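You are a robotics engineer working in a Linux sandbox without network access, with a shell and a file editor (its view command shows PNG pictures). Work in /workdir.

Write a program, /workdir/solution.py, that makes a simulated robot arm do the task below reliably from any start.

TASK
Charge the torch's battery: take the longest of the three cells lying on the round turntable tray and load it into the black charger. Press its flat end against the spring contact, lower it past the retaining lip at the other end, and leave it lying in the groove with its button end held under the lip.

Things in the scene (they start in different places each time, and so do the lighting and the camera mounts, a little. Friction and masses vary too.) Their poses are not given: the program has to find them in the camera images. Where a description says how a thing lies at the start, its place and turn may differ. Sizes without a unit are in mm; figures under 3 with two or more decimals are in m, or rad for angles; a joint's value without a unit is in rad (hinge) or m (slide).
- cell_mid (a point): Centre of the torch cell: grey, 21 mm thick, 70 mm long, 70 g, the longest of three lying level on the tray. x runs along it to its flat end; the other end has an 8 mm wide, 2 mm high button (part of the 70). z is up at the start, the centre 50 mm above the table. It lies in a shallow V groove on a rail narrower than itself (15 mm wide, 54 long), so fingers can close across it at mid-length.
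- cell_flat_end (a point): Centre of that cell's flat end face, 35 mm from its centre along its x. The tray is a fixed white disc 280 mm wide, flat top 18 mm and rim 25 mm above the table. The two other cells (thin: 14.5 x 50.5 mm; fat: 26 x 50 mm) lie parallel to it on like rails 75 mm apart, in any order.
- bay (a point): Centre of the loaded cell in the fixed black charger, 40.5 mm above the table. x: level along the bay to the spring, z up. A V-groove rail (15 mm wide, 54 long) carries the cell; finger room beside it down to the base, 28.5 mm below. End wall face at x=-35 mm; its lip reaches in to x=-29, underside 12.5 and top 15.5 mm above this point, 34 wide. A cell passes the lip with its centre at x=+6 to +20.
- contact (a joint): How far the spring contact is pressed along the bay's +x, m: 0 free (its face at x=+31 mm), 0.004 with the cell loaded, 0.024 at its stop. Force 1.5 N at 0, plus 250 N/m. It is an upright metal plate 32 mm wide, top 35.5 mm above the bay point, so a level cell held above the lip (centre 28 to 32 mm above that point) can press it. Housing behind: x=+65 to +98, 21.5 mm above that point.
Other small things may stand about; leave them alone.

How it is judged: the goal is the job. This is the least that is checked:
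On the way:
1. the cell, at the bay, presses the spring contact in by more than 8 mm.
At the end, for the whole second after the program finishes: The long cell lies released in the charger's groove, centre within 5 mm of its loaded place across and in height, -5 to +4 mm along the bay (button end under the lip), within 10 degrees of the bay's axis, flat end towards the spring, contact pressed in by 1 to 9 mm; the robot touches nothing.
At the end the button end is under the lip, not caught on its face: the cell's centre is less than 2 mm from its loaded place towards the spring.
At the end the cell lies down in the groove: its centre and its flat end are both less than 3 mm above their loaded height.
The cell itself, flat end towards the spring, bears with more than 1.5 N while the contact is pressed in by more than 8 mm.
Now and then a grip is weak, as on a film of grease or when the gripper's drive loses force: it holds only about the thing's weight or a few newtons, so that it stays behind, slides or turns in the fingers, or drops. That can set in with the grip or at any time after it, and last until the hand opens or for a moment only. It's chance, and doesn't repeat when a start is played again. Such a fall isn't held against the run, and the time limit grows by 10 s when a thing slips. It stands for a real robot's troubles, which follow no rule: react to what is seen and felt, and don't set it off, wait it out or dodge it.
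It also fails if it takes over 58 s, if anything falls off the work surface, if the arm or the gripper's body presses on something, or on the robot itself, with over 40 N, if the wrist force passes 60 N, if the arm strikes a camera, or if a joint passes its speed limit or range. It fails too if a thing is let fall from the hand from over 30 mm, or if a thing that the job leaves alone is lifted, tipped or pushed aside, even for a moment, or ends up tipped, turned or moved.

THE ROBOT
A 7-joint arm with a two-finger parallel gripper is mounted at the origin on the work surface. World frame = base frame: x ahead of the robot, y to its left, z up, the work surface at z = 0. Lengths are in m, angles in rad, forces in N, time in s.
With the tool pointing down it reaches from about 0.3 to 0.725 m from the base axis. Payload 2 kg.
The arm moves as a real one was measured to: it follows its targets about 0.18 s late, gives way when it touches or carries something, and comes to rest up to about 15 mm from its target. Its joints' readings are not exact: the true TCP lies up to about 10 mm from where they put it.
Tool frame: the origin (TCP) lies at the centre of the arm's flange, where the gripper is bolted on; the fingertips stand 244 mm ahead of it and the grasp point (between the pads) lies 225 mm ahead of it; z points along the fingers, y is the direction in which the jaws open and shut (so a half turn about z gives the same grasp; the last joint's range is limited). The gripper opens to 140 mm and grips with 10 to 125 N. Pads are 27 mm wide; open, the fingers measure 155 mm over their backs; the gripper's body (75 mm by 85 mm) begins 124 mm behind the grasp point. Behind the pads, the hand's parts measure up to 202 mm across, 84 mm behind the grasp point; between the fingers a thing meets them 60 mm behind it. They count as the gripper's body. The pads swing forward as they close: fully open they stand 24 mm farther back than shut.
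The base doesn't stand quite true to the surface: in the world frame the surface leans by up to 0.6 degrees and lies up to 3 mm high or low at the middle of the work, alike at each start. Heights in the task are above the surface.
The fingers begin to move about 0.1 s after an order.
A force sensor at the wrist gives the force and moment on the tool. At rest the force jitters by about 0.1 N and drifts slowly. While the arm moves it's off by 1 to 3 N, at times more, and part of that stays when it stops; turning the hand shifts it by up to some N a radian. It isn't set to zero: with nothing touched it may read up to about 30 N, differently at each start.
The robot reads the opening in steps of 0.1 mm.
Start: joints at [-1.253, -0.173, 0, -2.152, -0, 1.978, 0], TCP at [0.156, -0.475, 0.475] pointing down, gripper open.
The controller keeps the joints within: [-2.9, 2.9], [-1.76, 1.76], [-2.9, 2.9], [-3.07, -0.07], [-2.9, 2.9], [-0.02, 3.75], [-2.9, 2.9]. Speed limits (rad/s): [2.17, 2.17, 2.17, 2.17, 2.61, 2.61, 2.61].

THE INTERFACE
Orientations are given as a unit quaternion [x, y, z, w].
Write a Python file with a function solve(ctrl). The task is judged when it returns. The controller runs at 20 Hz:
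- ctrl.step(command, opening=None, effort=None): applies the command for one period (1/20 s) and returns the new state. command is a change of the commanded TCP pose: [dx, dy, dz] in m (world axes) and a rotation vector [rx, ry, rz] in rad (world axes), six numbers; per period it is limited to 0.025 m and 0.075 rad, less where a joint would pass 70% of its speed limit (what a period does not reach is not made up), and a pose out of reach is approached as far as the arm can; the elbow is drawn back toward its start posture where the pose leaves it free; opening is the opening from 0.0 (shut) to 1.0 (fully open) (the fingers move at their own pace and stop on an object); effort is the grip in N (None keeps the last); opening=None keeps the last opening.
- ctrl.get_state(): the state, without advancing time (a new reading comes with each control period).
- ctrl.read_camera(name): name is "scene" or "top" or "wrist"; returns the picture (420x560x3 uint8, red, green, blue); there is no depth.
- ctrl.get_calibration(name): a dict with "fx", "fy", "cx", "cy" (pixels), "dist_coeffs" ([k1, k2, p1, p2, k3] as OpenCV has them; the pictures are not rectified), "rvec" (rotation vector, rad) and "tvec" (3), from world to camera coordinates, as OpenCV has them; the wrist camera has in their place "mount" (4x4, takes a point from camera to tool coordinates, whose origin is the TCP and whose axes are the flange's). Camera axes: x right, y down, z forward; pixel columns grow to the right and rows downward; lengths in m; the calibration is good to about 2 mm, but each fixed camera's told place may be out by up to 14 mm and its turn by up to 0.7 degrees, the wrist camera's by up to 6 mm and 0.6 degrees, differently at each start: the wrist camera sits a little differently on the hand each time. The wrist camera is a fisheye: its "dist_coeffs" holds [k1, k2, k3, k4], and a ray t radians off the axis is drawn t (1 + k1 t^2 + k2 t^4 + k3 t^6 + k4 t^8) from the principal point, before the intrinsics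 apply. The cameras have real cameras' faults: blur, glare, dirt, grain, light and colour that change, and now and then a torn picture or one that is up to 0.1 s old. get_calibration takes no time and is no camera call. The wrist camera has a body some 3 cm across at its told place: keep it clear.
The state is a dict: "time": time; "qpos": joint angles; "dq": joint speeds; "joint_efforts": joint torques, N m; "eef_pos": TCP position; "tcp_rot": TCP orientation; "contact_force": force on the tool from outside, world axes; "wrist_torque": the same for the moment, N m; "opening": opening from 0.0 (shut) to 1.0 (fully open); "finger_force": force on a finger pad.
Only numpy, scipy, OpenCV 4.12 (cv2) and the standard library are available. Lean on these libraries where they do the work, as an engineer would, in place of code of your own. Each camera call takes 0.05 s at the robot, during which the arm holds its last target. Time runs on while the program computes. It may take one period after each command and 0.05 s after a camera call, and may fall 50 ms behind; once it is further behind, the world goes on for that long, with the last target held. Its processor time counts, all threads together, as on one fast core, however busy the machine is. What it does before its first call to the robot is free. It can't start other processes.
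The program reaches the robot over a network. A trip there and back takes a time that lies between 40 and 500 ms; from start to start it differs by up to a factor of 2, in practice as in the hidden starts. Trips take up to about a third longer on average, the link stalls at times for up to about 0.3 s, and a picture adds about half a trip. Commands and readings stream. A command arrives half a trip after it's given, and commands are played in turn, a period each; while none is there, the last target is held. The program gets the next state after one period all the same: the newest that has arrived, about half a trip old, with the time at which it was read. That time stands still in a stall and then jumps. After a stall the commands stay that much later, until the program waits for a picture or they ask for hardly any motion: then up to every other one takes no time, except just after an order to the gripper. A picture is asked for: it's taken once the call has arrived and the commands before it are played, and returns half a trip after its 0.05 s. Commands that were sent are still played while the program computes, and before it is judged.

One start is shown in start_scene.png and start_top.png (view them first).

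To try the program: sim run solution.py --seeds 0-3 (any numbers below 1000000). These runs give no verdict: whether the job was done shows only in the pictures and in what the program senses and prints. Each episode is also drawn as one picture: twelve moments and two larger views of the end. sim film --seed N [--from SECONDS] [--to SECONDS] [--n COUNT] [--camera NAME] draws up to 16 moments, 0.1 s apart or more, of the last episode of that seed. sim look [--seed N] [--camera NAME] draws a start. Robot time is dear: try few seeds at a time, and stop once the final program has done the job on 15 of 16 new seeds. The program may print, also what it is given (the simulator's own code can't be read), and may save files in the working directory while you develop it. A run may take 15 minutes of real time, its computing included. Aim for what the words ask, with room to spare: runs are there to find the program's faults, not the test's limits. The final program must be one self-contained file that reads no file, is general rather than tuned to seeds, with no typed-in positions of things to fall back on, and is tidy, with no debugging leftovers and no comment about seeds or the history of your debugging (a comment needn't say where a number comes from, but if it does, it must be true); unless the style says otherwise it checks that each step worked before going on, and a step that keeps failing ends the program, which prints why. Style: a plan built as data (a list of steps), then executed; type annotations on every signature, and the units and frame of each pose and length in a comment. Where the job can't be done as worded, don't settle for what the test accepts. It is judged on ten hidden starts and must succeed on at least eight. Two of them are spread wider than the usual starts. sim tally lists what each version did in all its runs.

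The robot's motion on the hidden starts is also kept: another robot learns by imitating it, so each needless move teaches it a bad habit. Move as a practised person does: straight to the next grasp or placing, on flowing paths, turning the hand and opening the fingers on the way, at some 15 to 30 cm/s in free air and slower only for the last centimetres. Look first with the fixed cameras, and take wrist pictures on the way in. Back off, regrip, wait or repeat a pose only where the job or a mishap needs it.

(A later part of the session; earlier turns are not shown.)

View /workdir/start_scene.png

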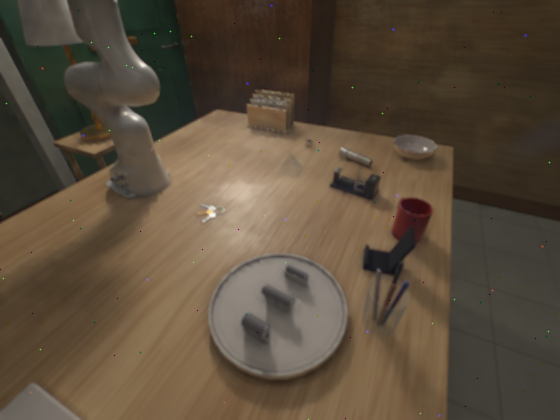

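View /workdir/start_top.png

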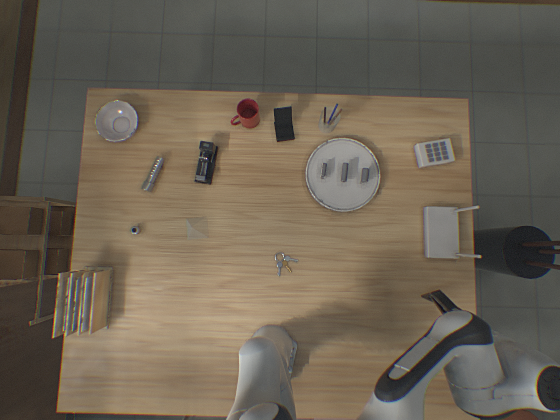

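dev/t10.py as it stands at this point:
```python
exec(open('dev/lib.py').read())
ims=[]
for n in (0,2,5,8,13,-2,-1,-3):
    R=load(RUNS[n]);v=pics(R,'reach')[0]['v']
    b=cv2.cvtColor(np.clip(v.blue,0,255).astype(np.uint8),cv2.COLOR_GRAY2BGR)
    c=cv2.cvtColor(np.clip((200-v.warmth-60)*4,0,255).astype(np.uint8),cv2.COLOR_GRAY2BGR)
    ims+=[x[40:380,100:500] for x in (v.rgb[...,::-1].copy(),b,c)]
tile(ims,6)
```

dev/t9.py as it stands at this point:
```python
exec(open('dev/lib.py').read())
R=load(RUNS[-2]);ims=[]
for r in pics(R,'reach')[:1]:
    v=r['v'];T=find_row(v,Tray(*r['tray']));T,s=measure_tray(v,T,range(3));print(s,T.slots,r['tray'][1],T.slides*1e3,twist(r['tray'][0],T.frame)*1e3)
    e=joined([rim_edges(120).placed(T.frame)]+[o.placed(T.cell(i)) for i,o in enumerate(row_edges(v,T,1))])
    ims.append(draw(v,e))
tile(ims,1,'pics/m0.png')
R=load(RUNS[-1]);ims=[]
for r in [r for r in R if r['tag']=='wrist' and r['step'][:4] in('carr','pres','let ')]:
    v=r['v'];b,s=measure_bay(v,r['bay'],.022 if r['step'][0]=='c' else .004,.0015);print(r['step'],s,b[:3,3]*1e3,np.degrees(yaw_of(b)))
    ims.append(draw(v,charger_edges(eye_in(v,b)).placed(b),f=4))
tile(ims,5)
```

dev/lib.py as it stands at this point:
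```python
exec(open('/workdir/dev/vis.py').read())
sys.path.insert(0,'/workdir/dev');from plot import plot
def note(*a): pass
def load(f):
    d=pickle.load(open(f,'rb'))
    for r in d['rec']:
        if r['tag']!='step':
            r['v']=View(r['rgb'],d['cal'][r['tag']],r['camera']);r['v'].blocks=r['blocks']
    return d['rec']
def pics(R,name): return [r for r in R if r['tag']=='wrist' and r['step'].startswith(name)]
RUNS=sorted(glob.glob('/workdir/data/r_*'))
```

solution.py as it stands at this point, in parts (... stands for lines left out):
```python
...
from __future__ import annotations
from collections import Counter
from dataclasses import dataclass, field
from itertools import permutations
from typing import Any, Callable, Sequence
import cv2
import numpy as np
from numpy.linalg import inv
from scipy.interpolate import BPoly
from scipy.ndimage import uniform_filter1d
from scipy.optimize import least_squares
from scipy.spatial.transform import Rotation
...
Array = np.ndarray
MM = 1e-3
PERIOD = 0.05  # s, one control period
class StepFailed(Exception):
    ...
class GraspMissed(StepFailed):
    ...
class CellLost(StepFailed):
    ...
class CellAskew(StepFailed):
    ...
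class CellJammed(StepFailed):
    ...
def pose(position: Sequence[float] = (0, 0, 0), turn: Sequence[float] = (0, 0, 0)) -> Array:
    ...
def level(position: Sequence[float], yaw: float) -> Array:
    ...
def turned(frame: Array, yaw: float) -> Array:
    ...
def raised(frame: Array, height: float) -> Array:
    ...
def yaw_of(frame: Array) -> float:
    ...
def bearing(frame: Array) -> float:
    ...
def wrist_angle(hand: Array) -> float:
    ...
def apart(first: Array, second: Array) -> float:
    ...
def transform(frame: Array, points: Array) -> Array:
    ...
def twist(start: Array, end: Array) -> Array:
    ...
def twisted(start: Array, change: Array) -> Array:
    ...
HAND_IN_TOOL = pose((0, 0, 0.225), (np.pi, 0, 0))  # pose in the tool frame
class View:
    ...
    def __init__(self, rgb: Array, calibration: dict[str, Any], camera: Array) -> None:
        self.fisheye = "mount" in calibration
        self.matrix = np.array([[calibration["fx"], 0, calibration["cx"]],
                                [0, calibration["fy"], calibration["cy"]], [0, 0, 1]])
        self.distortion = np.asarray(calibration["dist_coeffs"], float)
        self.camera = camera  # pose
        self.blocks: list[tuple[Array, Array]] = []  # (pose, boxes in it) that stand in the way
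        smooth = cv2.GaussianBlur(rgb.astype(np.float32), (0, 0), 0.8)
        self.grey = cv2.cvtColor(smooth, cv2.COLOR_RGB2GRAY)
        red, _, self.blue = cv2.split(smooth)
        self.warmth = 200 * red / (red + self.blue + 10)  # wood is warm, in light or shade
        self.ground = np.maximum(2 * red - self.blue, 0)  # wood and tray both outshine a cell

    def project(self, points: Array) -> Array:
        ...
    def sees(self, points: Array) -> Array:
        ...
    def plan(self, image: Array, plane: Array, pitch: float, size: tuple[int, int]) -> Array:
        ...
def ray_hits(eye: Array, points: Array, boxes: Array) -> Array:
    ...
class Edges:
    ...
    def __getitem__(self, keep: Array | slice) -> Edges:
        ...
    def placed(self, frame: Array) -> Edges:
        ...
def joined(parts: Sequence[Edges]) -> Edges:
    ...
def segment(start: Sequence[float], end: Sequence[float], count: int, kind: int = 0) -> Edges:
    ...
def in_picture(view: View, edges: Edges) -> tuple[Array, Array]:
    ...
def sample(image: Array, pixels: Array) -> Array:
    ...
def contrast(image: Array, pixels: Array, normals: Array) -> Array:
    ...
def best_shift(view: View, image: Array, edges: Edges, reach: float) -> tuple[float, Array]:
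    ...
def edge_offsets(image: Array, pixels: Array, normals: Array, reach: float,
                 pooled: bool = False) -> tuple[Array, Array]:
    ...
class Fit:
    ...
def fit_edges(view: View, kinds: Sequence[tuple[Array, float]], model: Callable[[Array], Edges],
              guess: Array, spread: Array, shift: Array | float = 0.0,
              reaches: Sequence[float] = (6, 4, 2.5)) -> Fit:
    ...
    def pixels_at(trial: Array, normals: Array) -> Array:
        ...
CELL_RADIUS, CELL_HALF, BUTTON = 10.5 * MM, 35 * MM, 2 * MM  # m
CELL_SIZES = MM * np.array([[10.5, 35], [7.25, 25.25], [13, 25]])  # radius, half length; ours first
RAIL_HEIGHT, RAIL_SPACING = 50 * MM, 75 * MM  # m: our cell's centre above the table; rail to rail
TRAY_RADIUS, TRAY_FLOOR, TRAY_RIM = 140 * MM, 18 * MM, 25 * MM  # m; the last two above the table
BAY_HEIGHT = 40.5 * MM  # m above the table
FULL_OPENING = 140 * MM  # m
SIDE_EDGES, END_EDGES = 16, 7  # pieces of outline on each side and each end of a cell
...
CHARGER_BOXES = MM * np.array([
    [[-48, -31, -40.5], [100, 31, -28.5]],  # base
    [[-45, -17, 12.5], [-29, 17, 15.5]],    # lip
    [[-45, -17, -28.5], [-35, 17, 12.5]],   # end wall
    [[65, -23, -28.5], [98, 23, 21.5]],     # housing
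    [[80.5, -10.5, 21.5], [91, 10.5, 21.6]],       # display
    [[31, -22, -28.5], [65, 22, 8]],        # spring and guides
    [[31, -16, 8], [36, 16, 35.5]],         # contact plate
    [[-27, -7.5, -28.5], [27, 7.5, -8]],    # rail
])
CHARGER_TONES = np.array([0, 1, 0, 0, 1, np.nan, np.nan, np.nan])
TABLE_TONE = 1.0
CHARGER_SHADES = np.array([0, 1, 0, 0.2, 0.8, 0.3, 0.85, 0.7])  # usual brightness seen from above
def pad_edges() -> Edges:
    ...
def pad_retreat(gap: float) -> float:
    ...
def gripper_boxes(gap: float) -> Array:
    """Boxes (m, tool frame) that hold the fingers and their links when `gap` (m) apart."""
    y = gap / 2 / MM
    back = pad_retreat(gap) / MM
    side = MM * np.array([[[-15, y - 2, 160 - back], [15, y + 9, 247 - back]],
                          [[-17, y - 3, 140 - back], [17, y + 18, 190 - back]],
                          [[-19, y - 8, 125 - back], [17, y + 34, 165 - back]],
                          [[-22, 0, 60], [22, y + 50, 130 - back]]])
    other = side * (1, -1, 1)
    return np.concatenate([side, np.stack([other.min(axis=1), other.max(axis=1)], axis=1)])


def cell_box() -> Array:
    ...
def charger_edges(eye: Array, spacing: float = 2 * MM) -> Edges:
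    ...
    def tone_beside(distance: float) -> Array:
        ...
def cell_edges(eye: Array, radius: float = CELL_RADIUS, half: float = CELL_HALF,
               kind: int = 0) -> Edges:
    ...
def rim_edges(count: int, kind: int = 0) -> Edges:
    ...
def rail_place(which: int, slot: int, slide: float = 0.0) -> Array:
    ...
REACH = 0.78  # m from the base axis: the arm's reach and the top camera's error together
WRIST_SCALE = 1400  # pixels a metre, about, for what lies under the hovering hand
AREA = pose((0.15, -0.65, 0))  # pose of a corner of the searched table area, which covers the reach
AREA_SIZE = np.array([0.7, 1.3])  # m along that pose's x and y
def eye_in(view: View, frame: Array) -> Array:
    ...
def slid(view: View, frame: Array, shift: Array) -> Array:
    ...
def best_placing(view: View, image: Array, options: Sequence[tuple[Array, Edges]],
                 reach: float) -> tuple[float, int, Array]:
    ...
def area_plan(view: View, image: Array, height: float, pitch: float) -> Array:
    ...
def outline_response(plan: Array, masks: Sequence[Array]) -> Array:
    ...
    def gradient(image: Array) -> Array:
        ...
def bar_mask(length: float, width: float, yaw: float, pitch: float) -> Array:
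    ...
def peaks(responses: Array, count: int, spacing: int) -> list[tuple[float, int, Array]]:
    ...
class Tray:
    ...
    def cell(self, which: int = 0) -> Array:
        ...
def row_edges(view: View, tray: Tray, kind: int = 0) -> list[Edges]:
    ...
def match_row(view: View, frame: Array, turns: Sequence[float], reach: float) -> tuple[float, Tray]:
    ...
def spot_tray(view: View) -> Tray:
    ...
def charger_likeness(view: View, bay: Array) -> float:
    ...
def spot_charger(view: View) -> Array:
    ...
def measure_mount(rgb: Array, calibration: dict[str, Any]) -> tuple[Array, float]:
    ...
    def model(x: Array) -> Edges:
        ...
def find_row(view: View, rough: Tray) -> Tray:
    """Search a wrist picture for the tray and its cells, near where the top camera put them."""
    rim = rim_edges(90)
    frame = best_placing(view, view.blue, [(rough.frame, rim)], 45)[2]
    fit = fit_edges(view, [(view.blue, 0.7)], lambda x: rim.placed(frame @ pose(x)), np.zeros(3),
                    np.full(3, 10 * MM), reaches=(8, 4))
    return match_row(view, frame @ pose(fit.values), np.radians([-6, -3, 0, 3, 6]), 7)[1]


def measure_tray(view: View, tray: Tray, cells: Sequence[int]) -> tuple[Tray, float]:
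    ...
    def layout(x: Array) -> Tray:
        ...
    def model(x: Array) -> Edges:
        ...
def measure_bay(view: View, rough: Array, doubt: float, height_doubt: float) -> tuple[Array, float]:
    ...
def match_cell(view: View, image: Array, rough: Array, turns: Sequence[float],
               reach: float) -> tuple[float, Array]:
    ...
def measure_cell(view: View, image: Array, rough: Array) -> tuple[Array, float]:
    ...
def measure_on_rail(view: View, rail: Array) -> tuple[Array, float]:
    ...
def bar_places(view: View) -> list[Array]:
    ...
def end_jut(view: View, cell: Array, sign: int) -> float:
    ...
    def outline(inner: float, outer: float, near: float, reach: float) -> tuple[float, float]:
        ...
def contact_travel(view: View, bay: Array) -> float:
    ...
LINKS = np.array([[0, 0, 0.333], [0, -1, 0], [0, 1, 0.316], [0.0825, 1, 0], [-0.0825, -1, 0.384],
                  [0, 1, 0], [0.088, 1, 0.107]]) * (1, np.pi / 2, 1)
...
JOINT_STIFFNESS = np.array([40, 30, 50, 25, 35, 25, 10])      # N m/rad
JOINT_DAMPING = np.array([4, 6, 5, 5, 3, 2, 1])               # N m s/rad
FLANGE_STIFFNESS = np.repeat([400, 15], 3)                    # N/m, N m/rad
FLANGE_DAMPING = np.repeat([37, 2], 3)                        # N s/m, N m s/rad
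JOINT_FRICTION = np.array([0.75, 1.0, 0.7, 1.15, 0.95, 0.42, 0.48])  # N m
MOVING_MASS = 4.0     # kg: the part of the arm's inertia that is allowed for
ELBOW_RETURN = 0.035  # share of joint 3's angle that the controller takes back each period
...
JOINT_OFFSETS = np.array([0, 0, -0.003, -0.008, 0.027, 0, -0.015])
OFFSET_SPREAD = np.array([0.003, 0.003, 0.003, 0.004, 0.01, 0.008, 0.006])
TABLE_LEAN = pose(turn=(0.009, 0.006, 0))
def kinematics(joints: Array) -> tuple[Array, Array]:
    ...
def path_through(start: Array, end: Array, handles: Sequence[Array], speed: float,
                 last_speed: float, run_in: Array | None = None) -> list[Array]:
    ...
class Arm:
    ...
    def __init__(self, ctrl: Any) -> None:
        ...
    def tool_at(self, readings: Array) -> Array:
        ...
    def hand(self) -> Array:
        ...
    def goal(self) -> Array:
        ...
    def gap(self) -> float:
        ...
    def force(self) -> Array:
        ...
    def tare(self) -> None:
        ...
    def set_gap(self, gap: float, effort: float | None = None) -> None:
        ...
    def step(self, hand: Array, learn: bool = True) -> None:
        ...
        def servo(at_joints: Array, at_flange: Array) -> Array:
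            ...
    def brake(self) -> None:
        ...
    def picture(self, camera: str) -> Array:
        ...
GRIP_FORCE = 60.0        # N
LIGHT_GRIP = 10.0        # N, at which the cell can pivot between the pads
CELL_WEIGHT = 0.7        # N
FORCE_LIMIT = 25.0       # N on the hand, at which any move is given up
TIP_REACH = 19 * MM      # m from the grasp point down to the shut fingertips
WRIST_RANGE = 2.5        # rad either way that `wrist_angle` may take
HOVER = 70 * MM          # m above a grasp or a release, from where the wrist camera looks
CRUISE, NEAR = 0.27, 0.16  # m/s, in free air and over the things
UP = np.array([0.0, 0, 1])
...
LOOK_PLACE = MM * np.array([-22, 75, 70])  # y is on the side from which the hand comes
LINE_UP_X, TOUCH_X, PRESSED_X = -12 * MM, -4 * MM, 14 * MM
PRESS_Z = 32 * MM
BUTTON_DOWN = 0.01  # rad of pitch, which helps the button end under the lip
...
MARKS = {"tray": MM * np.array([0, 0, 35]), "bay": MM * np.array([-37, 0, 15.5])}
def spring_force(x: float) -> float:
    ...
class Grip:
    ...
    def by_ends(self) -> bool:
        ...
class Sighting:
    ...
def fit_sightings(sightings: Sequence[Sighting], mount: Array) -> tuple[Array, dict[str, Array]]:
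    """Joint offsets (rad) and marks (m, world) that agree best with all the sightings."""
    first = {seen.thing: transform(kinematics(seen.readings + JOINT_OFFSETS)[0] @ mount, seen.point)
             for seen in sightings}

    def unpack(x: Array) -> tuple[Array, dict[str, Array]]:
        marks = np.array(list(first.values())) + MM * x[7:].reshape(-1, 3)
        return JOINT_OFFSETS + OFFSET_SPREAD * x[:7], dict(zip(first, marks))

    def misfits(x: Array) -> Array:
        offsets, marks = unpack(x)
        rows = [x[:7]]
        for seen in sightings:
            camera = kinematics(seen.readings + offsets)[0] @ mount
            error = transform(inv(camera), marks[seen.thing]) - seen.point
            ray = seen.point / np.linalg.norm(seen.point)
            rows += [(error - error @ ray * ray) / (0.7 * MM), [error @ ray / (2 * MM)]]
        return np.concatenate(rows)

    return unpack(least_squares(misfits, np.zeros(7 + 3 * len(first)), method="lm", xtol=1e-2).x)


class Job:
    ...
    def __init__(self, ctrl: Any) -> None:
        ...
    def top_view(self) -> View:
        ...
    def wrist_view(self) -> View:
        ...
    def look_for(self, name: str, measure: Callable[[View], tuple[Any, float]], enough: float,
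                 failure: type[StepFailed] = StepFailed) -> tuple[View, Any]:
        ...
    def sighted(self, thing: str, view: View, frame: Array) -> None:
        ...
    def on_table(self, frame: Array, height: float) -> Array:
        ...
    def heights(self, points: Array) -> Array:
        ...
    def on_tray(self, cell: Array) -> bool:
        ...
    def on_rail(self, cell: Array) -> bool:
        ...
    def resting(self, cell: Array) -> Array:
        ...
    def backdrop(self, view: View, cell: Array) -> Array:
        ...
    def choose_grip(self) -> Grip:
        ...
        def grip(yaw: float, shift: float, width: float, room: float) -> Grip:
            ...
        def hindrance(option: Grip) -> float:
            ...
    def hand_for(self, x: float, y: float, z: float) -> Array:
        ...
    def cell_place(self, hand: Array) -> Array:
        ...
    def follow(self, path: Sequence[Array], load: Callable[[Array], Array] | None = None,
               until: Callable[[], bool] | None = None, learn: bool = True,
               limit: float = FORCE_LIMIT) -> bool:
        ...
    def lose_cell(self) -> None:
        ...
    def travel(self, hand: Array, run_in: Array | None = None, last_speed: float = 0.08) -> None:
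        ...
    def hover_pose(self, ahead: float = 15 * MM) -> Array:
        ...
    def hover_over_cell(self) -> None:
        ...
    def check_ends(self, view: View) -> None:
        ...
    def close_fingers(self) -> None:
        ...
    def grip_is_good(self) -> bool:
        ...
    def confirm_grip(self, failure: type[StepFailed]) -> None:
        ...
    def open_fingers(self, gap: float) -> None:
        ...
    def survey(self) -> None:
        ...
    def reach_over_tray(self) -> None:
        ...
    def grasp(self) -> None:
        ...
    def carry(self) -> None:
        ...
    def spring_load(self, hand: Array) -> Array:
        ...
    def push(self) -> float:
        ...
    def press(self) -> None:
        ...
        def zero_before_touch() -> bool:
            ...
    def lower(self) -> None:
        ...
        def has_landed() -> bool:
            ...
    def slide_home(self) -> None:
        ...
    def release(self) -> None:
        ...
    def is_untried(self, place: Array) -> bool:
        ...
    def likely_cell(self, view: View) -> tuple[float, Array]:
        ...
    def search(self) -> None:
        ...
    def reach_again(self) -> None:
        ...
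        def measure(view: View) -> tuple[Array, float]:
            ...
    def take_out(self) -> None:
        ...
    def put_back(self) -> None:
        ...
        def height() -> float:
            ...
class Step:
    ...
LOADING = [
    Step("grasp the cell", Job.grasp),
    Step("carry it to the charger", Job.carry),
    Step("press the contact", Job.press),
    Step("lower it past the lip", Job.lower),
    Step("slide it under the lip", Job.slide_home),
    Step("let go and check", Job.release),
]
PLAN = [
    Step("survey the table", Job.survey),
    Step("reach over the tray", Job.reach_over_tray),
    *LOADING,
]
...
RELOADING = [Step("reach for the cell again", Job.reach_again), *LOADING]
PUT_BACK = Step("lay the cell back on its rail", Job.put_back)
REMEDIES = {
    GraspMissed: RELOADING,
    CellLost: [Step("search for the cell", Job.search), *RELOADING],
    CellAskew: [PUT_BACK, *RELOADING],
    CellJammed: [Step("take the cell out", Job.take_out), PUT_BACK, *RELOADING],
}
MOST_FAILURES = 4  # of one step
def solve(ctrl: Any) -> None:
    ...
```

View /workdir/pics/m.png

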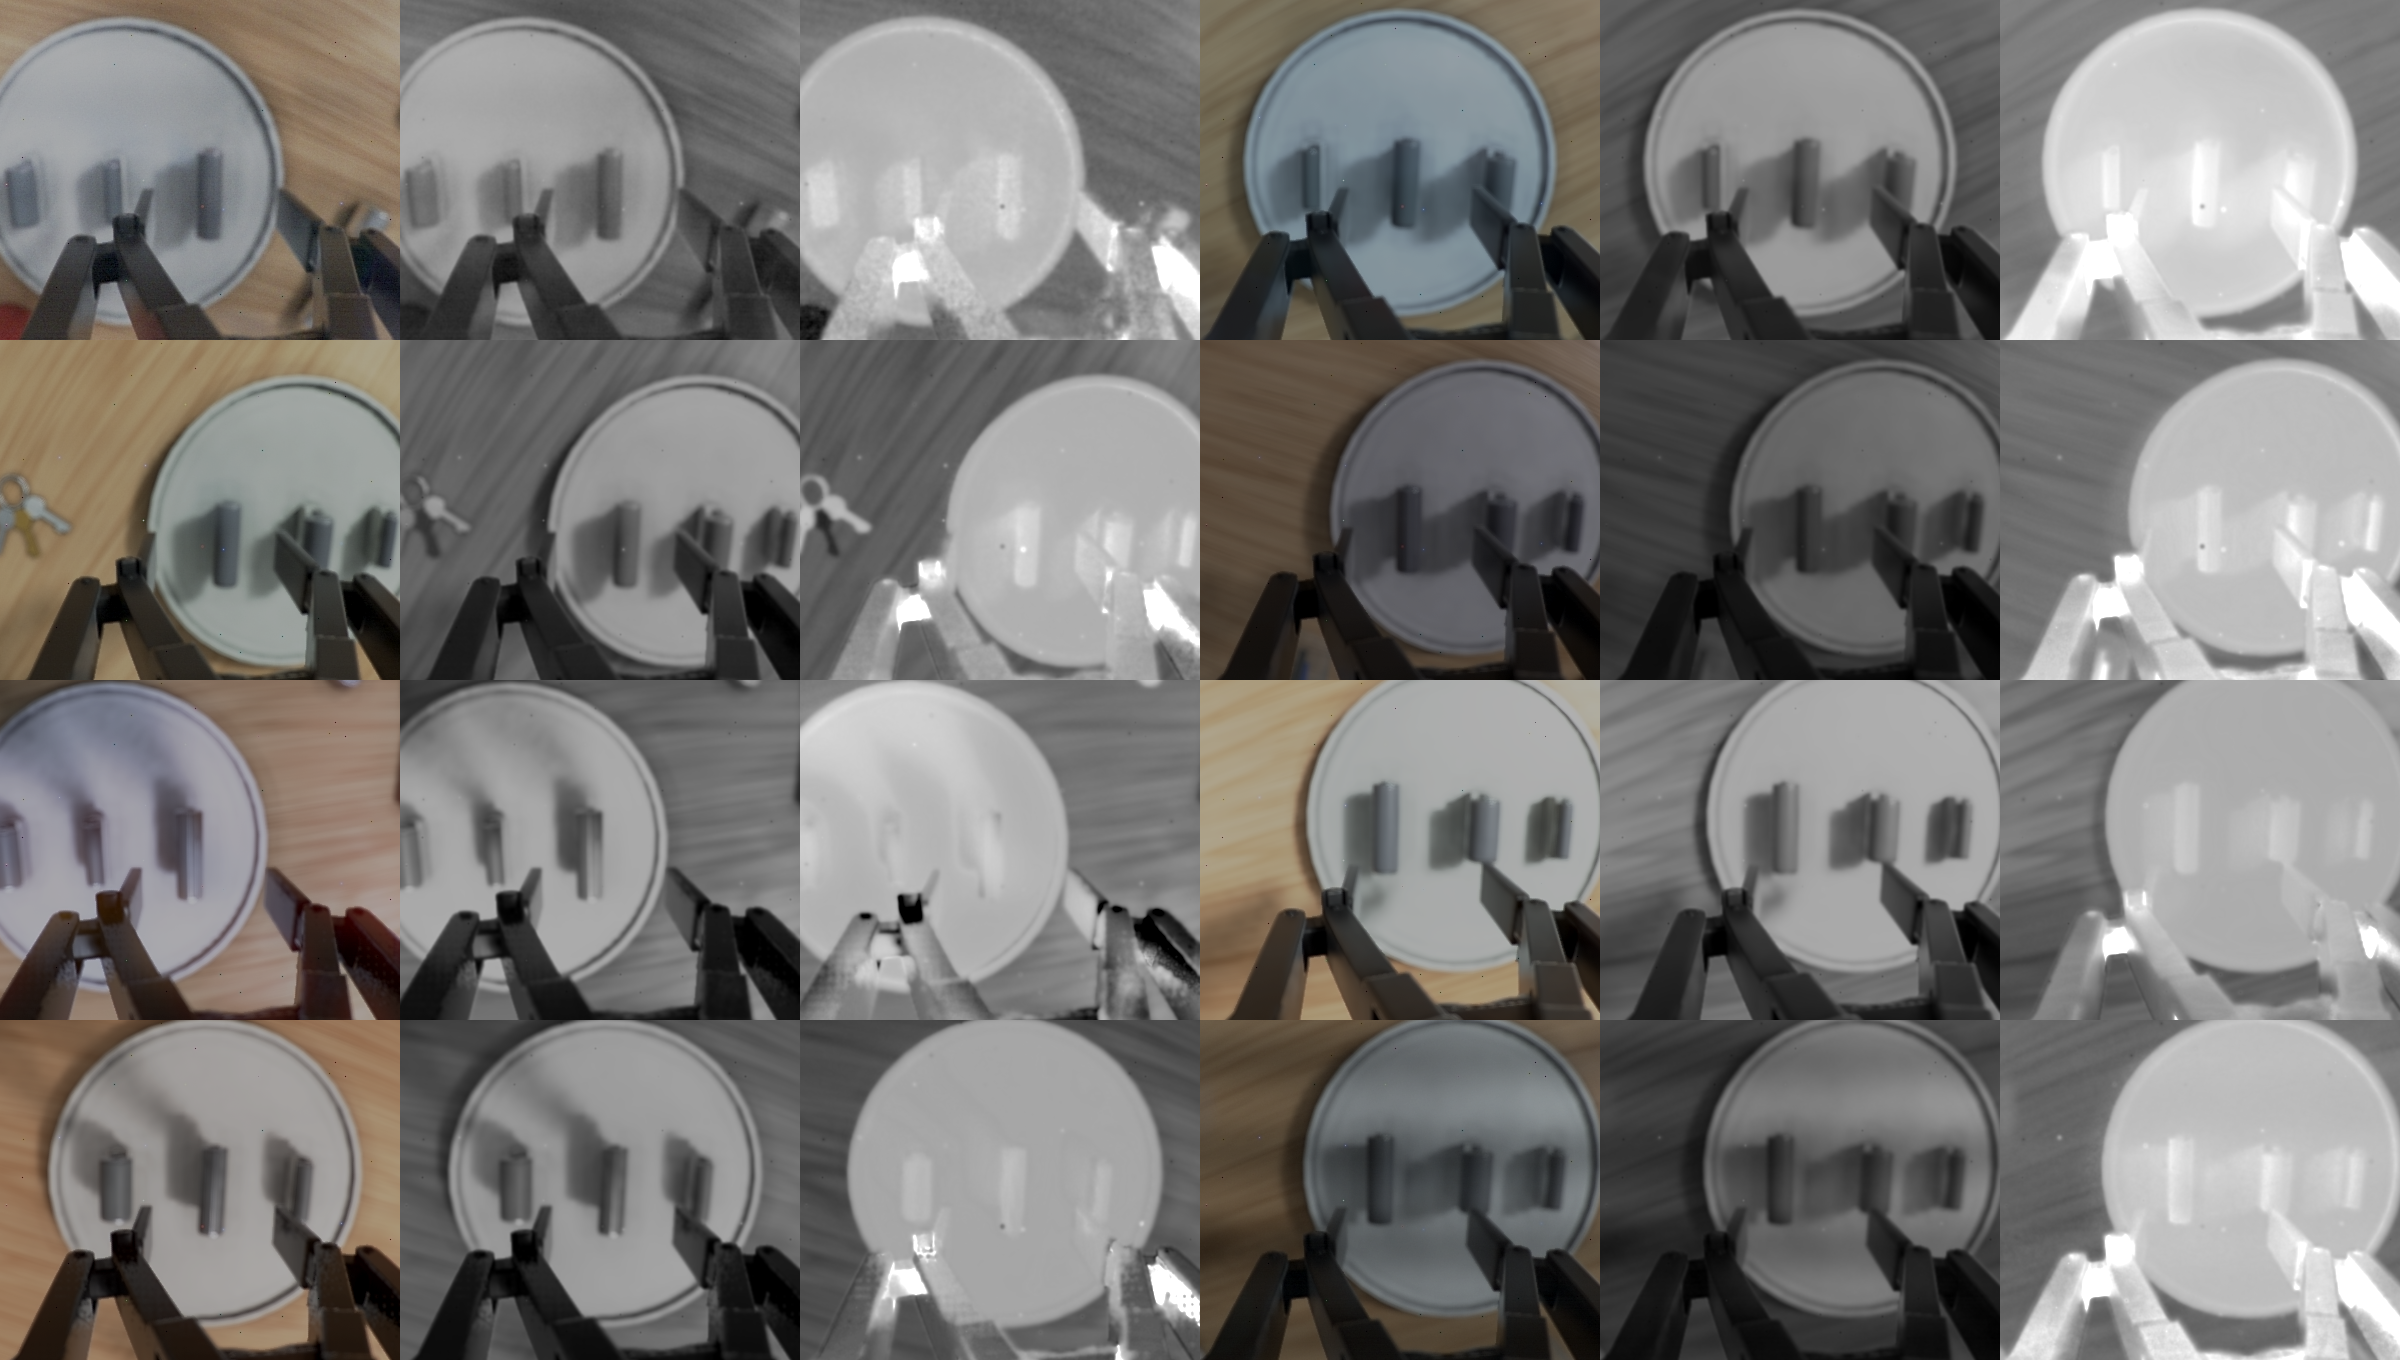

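```bash
cd /workdir && cat > dev/t11.py <<'E'
exec(open('dev/lib.py').read())
def rimfit(v,img,rough):
    rim = rim_edges(90)
    frame = best_placing(v, img, [(rough.frame, rim)], 45)[2]
    fit = fit_edges(v, [(img, 0.7)], lambda x: rim.placed(frame @ pose(x)), np.zeros(3), np.full(3, 10 * MM), reaches=(8, 4))
    return frame @ pose(fit.values),fit.support
for n,f in enumerate(RUNS):
    R=load(f);r=pics(R,'reach')[0];v=r['v'];rough=Tray(*r['tray'])
    cool=np.maximum(4*(140-v.warmth),0).astype(np.float32)
    a,sa=rimfit(v,v.blue,rough);b,sb=rimfit(v,cool,rough)
    T,s=measure_tray(v,find_row(v,rough),range(3))
    sc,T2=match_row(v,b,np.radians([-6,-3,0,3,6]),2);T2,s2=measure_tray(v,T2,range(3))
    print(n,'blue',twist(T2.frame,a)[:3]*1e3,'%.2f'%sa,'cool',twist(T2.frame,b)[:3]*1e3,'%.2f'%sb,'old',twist(T2.frame,T.frame)[[0,1,2,5]]*1e3,'%.2f %.2f'%(s,s2),rough.slots,T.slots,T2.slots,T2.slides*1e3,'%.1f'%(T2.frame[2,3]*1e3-9*T2.frame[1,3]+6*T2.frame[0,3]))
E
python3 dev/t11.py
```

```text
0 blue [ 0.07 -0.01  0.05] 1.00 cool [-0.33  0.39  3.  ] 0.98 old [ 0.02  0.03 -0.02 -0.53] 0.86 0.88 (1, 0, -1) (1, 0, -1) (1, 0, -1) [-1.95 -2.61  0.46] 7.3
1 blue [0.15 0.25 0.46] 0.98 cool [-0.08  0.22  3.41] 1.00 old [ 0.02 -0.   -0.33  1.72] 0.84 0.81 (1, -1, 0) (1, -1, 0) (1, -1, 0) [-0.83 -1.58 -0.46] 6.5
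2 blue [0.24 0.21 1.43] 1.00 cool [-0.49 -0.07  4.53] 1.00 old [-0.05 -0.01 -0.18 -2.7 ] 0.91 0.90 (0, -1, 1) (0, -1, 1) (0, -1, 1) [-1.35 -2.6  -2.29] 7.3
3 blue [ 0.58 -0.45  2.17] 1.00 cool [-0.24 -1.81  3.69] 0.98 old [ 0.17 -0.   -0.06  0.73] 0.89 0.90 (-1, 0, 1) (-1, 0, 1) (-1, 0, 1) [-0.77 -3.13 -2.63] 6.8
4 blue [ 0.11  0.25 -0.55] 1.00 cool [-1.82 -0.59  2.1 ] 0.85 old [-0.    0.02 -0.06 -0.46] 0.85 0.86 (1, 0, -1) (1, 0, -1) (1, 0, -1) [-1.83 -3.05 -3.  ] 7.6
5 blue [-0.55 -0.6   4.73] 1.00 cool [-1.86 -1.4   6.92] 1.00 old [-0.09 -0.05  0.17  0.19] 0.88 0.86 (-1, 1, 0) (-1, 1, 0) (-1, 1, 0) [-0.48 -2.67 -1.94] 5.5
6 blue [0.22 0.21 0.9 ] 1.00 cool [-0.58 -0.2   3.1 ] 0.98 old [-0.05  0.04  0.16 -1.2 ] 0.90 0.89 (0, -1, 1) (0, 1, -1) (0, 1, -1) [-0.69 -3.1  -1.43] 7.0
7 blue [ 0.22 -0.26 -0.57] 1.00 cool [-0.89  0.28  3.07] 0.82 old [ 0.08 -0.04  0.05  0.07] 0.89 0.88 (1, -1, 0) (1, 0, -1) (1, 0, -1) [-0.56  0.03 -1.16] 9.0
8 blue [ 0.16 -0.59  3.82] 1.00 cool [-0.37 -2.28  4.91] 1.00 old [ 0.06  0.06 -0.09 -0.61] 0.88 0.86 (-1, 1, 0) (-1, 1, 0) (-1, 1, 0) [-0.86 -1.77 -2.3 ] 5.3
9 blue [-0.11 -0.77  3.78] 1.00 cool [-1.18 -1.78  5.47] 1.00 old [-0.02  0.1  -0.22 -0.41] 0.88 0.87 (-1, 1, 0) (-1, 1, 0) (-1, 1, 0) [-0.86 -1.65 -2.25] 4.8
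10 blue [ 0.03  0.17 -0.47] 1.00 cool [-0.19 -0.14  2.48] 0.98 old [ 0.01  0.   -0.13 -1.1 ] 0.87 0.85 (1, 0, -1) (1, -1, 0) (1, -1, 0) [-1.82 -2.43 -1.65] 6.5
11 blue [ 0.07  0.08 -0.12] 1.00 cool [-0.98  0.42  3.1 ] 0.97 old [-0.1  -0.07 -0.12 -0.02] 0.91 0.91 (1, 0, -1) (1, 0, -1) (1, 0, -1) [-2.   -2.67 -2.02] 7.5
12 blue [-0.04 -0.48  2.51] 1.00 cool [-0.82 -1.57  4.25] 0.98 old [-0.06  0.03 -0.06 -1.51] 0.76 0.75 (-1, 1, 0) (-1, 1, 0) (-1, 1, 0) [-1.39 -2.68 -2.9 ] 6.5
13 blue [0.16 0.44 0.01] 1.00 cool [-0.86  0.68  2.52] 1.00 old [-0.06 -0.02 -0.05  1.05] 0.83 0.82 (1, 0, -1) (1, 0, -1) (1, 0, -1) [-2.03 -3.36 -2.44] 6.7
14 blue [0.08 0.32 1.41] 1.00 cool [-0.62 -0.3   4.21] 0.98 old [-0.01  0.04  0.05 -1.09] 0.84 0.82 (0, -1, 1) (0, -1, 1) (0, -1, 1) [-0.69 -2.49 -3.27] 5.9
15 blue [-0.   -0.16  2.53] 1.00 cool [-0.89 -0.93  5.12] 1.00 old [-0.07  0.05  0.    0.31] 0.92 0.92 (-1, 1, 0) (-1, 1, 0) (-1, 1, 0) [-0.14 -1.3   0.52] 5.7
16 blue [-0.02 -0.08  1.39] 1.00 cool [-0.71 -0.47  4.49] 1.00 old [-0.06  0.04  0.05 -0.86] 0.88 0.89 (0, 1, -1) (0, 1, -1) (0, 1, -1) [-1.   -1.48 -0.78] 6.7
17 blue [ 0.18 -0.19  2.39] 1.00 cool [-0.71 -0.98  5.  ] 1.00 old [ 0.09 -0.03 -0.13  0.15] 0.91 0.91 (-1, 1, 0) (-1, 1, 0) (-1, 1, 0) [-0.06 -0.89 -2.49] 5.8
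18 blue [ -1.03  -3.74 -12.06] 0.60 cool [ 0.3  -1.13  5.76] 1.00 old [-0.33 -9.65 -5.81 -1.11] 0.53 0.84 (-1, 1, 0) (-1, 0, 1) (-1, 1, 0) [-0.14 -1.52  0.47] 4.1
19 blue [0.17 0.15 0.71] 1.00 cool [-0.41 -0.72  2.71] 1.00 old [0.03 0.04 0.04 0.1 ] 0.84 0.82 (0, 1, -1) (0, 1, -1) (0, 1, -1) [-0.92 -3.2  -2.21] 7.7
```

```bash
cd /workdir && cat > dev/t12.py <<'E'
exec(open('dev/lib.py').read())
ims=[]
for n,st in ((-1,'let'),(-3,'let'),(-4,'let'),(-1,'pres'),(-3,'carr'),(-3,'reach')):
    R=load(RUNS[n]);r=pics(R,st)[-1];v=r['v'];tool=v.blocks[0][0]
    u,w=np.meshgrid(np.arange(170,420,2.),np.arange(150,420,2.));px=np.c_[u.ravel(),w.ravel()]
    d=cv2.fisheye.undistortPoints(px[None],v.matrix,v.distortion)[0];P=transform(v.camera,np.c_[d,np.ones(len(d))]*.3)
    b=inv(tool);h=ray_hits(transform(b,v.camera[:3,3]),transform(b,P),gripper_boxes(r['state']['opening']*.14))<1
    im=cv2.resize(cv2.convertScaleAbs(v.rgb[150:420,170:420,::-1],alpha=1.5),None,fx=2,fy=2)
    for k in range(h.shape[1]):
        m=cv2.resize(h[:,k].reshape(u.shape).astype(np.uint8),None,fx=4,fy=4,interpolation=0)
        cv2.drawContours(im,cv2.findContours(m,0,1)[0],-1,[(255,0,0),(0,255,0),(0,0,255),(0,255,255)][k%4],1)
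    ims.append(im)
print(transform(b,v.camera[:3,3]))
tile(ims,3)
E
python3 dev/t12.py
```

View /workdir/pics/m.png

```text
[-0.07  0.02  0.02]
```

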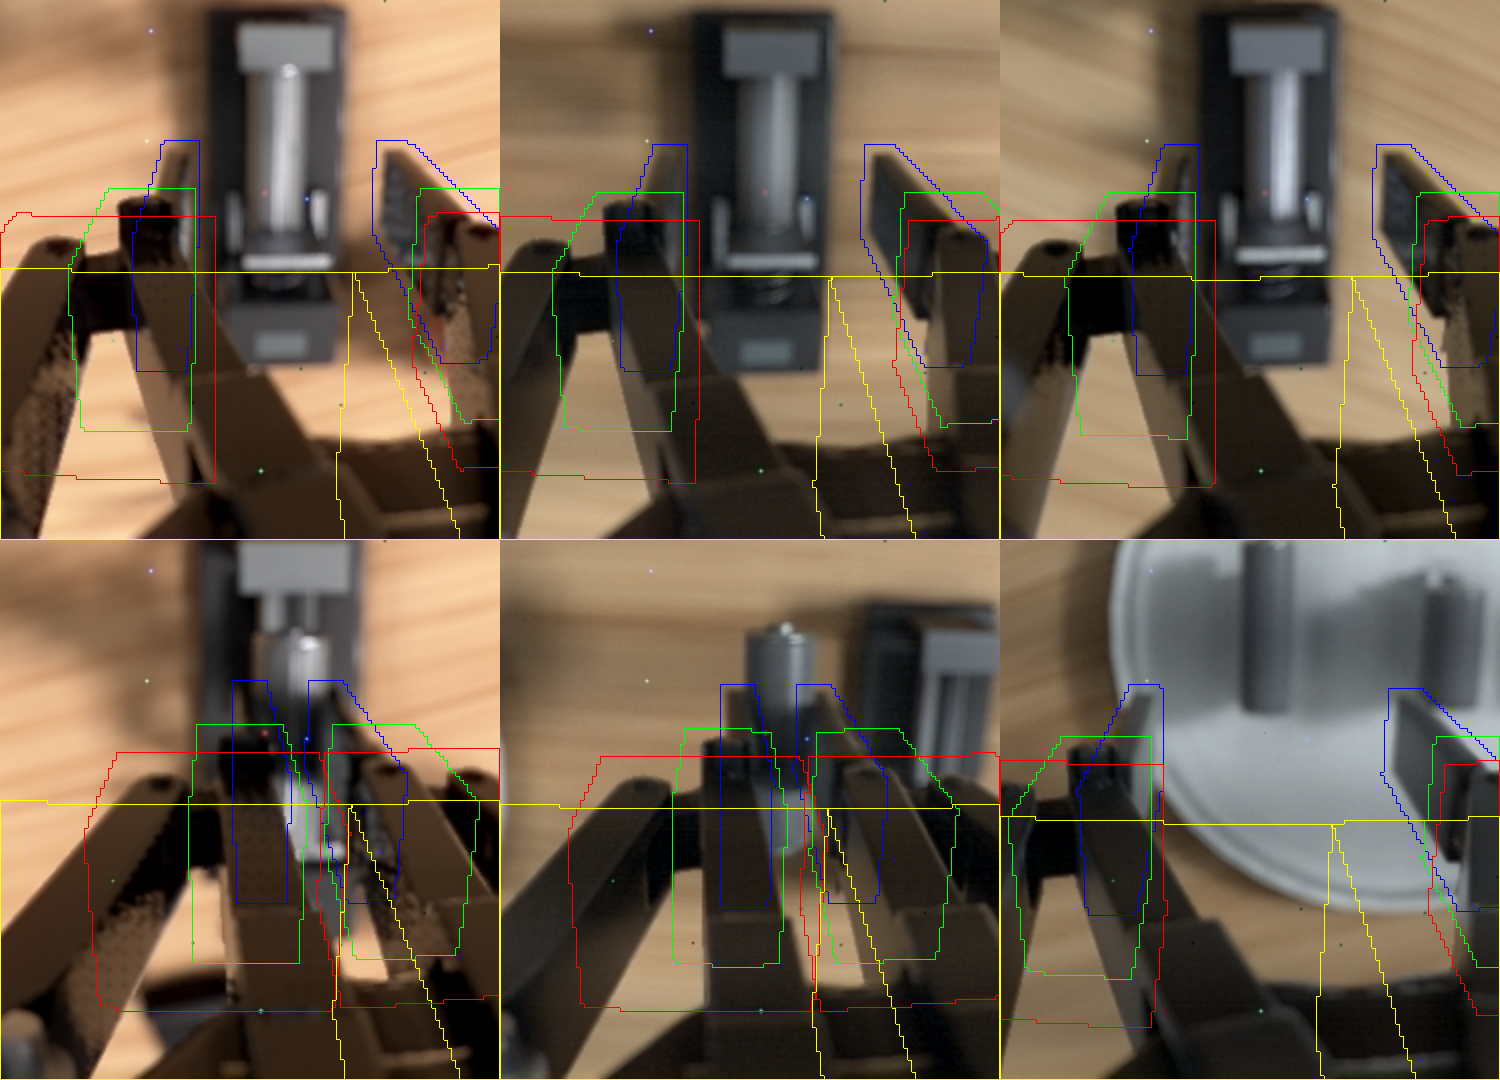

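```bash
cd /workdir && cp -r src src_v1 && python3 - <<'E'
import glob
R=[
('''                          [[-22, 0, 60], [22, y + 50, 130 - back]]])
''','''                          [[-20, 0.6 * y - 1, 112 - back], [20, y + 50, 130 - back]],
                          [[-20, 0.35 * y, 97 - back], [20, y + 50, 112 - back]],
                          [[-20, 0.1 * y + 2, 84], [20, y + 50, 100]],
                          [[-22, 0, 60], [22, y + 50, 84]]])
'''),
('''        self.ground = np.maximum''','''        self.coolness = np.maximum(4 * (140 - self.warmth), 0)  # shows the tray without shadows
        self.ground = np.maximum'''),
('''    frame = best_placing(view, view.blue, [(rough.frame, rim)], 45)[2]
    fit = fit_edges(view, [(view.blue, 0.7)], lambda x: rim.placed(frame @ pose(x)), np.zeros(3),
                    np.full(3, 10 * MM), reaches=(8, 4))
    return match_row(view, frame @ pose(fit.values), np.radians([-6, -3, 0, 3, 6]), 7)[1]
''','''    frame = best_placing(view, view.coolness, [(rough.frame, rim)], 45)[2]
    fit = fit_edges(view, [(view.coolness, 0.7)], lambda x: rim.placed(frame @ pose(x)),
                    np.zeros(3), np.full(3, 10 * MM), reaches=(8, 4))
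    return match_row(view, frame @ pose(fit.values), np.radians([-6, -3, 0, 3, 6]), 3)[1]
'''),
('''    """Joint offsets (rad) and marks (m, world) that agree best with all the sightings."""
''','''    """Joint offsets (rad) and marks (m, world) that agree best with all the sightings.

    A thing's newest sighting counts most, as it was made nearest to where the hand works.
    """
    newest = {seen.thing: seen for seen in sightings}
'''),
('''            rows += [(error - error @ ray * ray) / (0.7 * MM), [error @ ray / (2 * MM)]]
''','''            across = 0.5 * MM if seen is newest[seen.thing] else 1.2 * MM  # m of likely error
            rows += [(error - error @ ray * ray) / across, [error @ ray / (2 * MM)]]
'''),
('''    first = {seen.thing: transform(kinematics(seen.readings + JOINT_OFFSETS)[0] @ mount, seen.point)
             for seen in sightings}
''','''    first = {thing: transform(kinematics(seen.readings + JOINT_OFFSETS)[0] @ mount, seen.point)
             for thing, seen in newest.items()}
'''),
]
for a,b in R:
    n=0
    for f in glob.glob('src/*.py'):
        s=open(f).read()
        if a in s: n+=s.count(a);open(f,'w').write(s.replace(a,b))
    if n!=1: print('!!',n,a)
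E
sed -i "s/r\['v'\].blocks=r\['blocks'\]/r['v'].blocks=[(r['blocks'][0][0],gripper_boxes(r['state']['opening']*.14))]+r['blocks'][1:] if r['blocks'] else []/" dev/lib.py
sed -i 's/\[(255,0,0),(0,255,0),(0,0,255),(0,255,255)\]\[k%4\]/(0,255,0)/' dev/t12.py; python3 dev/t12.py
cat > dev/t13.py <<'E'
exec(open('dev/lib.py').read())
ims=[]
for n,f in enumerate(RUNS):
    R=load(f);r=pics(R,'reach')[0];v=r['v'];rough=Tray(*r['tray'])
    T,s=measure_tray(v,find_row(v,rough),range(3))
    o='%2d %.2f %s %.1f '%(n,s,T.slides*1e3,T.frame[2,3]*1e3-9*T.frame[1,3]+6*T.frame[0,3])
    g=pics(R,'grasp')
    if g:
        T2,s2=measure_tray(g[0]['v'],T,(1,2));o+=' 2nd %.2f %s'%(s2,twist(T.frame,T2.frame)[:3]*1e3)
    L=pics(R,'let')
    if L:
        v=L[-1]['v'];b0=L[-1]['bay'];p=pics(R,'press')[-1]
        o+=' land-vs-seen %.1f'%((b0[2,3]-p['bay'][2,3])*1e3)
        for hd in(.001,.003):
            b,s=measure_bay(v,b0,.004,hd);o+='  | %.2f dz %4.1f travel %.1f'%(s,(b[2,3]-b0[2,3])*1e3,contact_travel(v,b)*1e3)
        ims.append(draw(v,charger_edges(eye_in(v,b)).placed(b),f=3))
    print(o)
tile(ims[-7:],7,'pics/m0.png')
E
python3 dev/t13.py
```

View /workdir/pics/m.png

View /workdir/pics/m0.png

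```text
[-0.07  0.02  0.02]
 0 0.88 [-2.07 -2.67  0.44] 7.4  2nd 0.85 [-2.31  1.27  0.45] land-vs-seen -0.1  | 0.84 dz -0.7 travel 5.0  | 0.87 dz -1.8 travel 5.2
 1 0.81 [-0.79 -1.73 -2.39] 6.5  2nd 0.83 [-0.57  1.04  0.97] land-vs-seen -2.0  | 0.95 dz  0.0 travel 4.2  | 0.95 dz  0.3 travel 4.2
 2 0.92 [-1.27 -2.47 -0.77] 7.3  2nd 0.79 [-1.69  1.54  0.41] land-vs-seen -0.5  | 0.89 dz -0.1 travel 4.5  | 0.89 dz -0.3 travel 4.5
 3 0.90 [-0.73 -3.22 -2.63] 6.6  2nd 0.70 [-0.61  1.34 -0.93] land-vs-seen 0.1  | 0.87 dz -0.1 travel 4.0  | 0.87 dz -0.3 travel 4.0
 4 0.85 [-1.93 -3.13 -2.98] 7.6 
 5 0.87 [-0.21 -2.49 -1.85] 5.4 
 6 0.89 [-0.59 -2.97 -1.25] 7.0 
 7 0.90 [-0.7  -0.05 -1.02] 9.1 
 8 0.87 [-0.56 -1.85 -2.55] 5.3 
 9 0.87 [-0.79 -1.61 -2.13] 4.7 
10 0.86 [-1.81 -2.35 -1.97] 6.4  2nd 0.81 [-1.48  0.02 -0.75] land-vs-seen 0.8  | 0.79 dz -0.4 travel 4.2  | 0.85 dz -2.2 travel 4.7
11 0.91 [-2.   -2.53 -1.83] 7.6  2nd 0.81 [-1.07  0.62  0.34] land-vs-seen -0.2  | 0.79 dz -2.2 travel 4.0  | 0.87 dz -5.3 travel 5.0
12 0.77 [-1.48 -3.7  -3.55] 8.9  2nd 0.67 [-0.61  0.89  1.19] land-vs-seen -2.9  | 0.74 dz -0.7 travel 4.7  | 0.75 dz -1.0 travel 5.0
13 0.83 [-1.82 -3.34 -3.03] 6.6  2nd 0.79 [-0.77 -0.54  0.28] land-vs-seen 0.7  | 0.87 dz -1.6 travel 4.2  | 0.87 dz -2.4 travel 4.5
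14 0.85 [-0.83 -2.56 -3.64] 6.4  land-vs-seen -2.6  | 0.78 dz  0.1 travel 4.0  | 0.78 dz  0.2 travel 4.0
15 0.92 [-0.16 -1.13  0.79] 5.7  2nd 0.75 [-0.48  0.62 -0.43] land-vs-seen -2.0  | 0.91 dz  0.5 travel 4.5  | 0.91 dz  0.8 travel 4.2
16 0.89 [-0.9  -1.35 -0.54] 6.6  2nd 0.85 [-1.64  1.6  -0.69] land-vs-seen -0.7  | 0.79 dz -0.8 travel 5.7  | 0.79 dz -1.7 travel 5.5
17 0.90 [-0.01 -0.94 -2.39] 5.6  2nd 0.73 [-0.25  0.83 -0.91] land-vs-seen -1.6  | 0.90 dz  0.2 travel 4.5  | 0.89 dz  0.4 travel 4.5
18 0.84 [-0.16 -1.51  0.37] 4.2 
19 0.84 [-0.98 -3.22 -2.3 ] 7.9  2nd 0.93 [-1.17  0.28 -1.32] land-vs-seen 2.7  | 0.82 dz -0.3 travel 6.5  | 0.84 dz -3.2 travel 7.5
```

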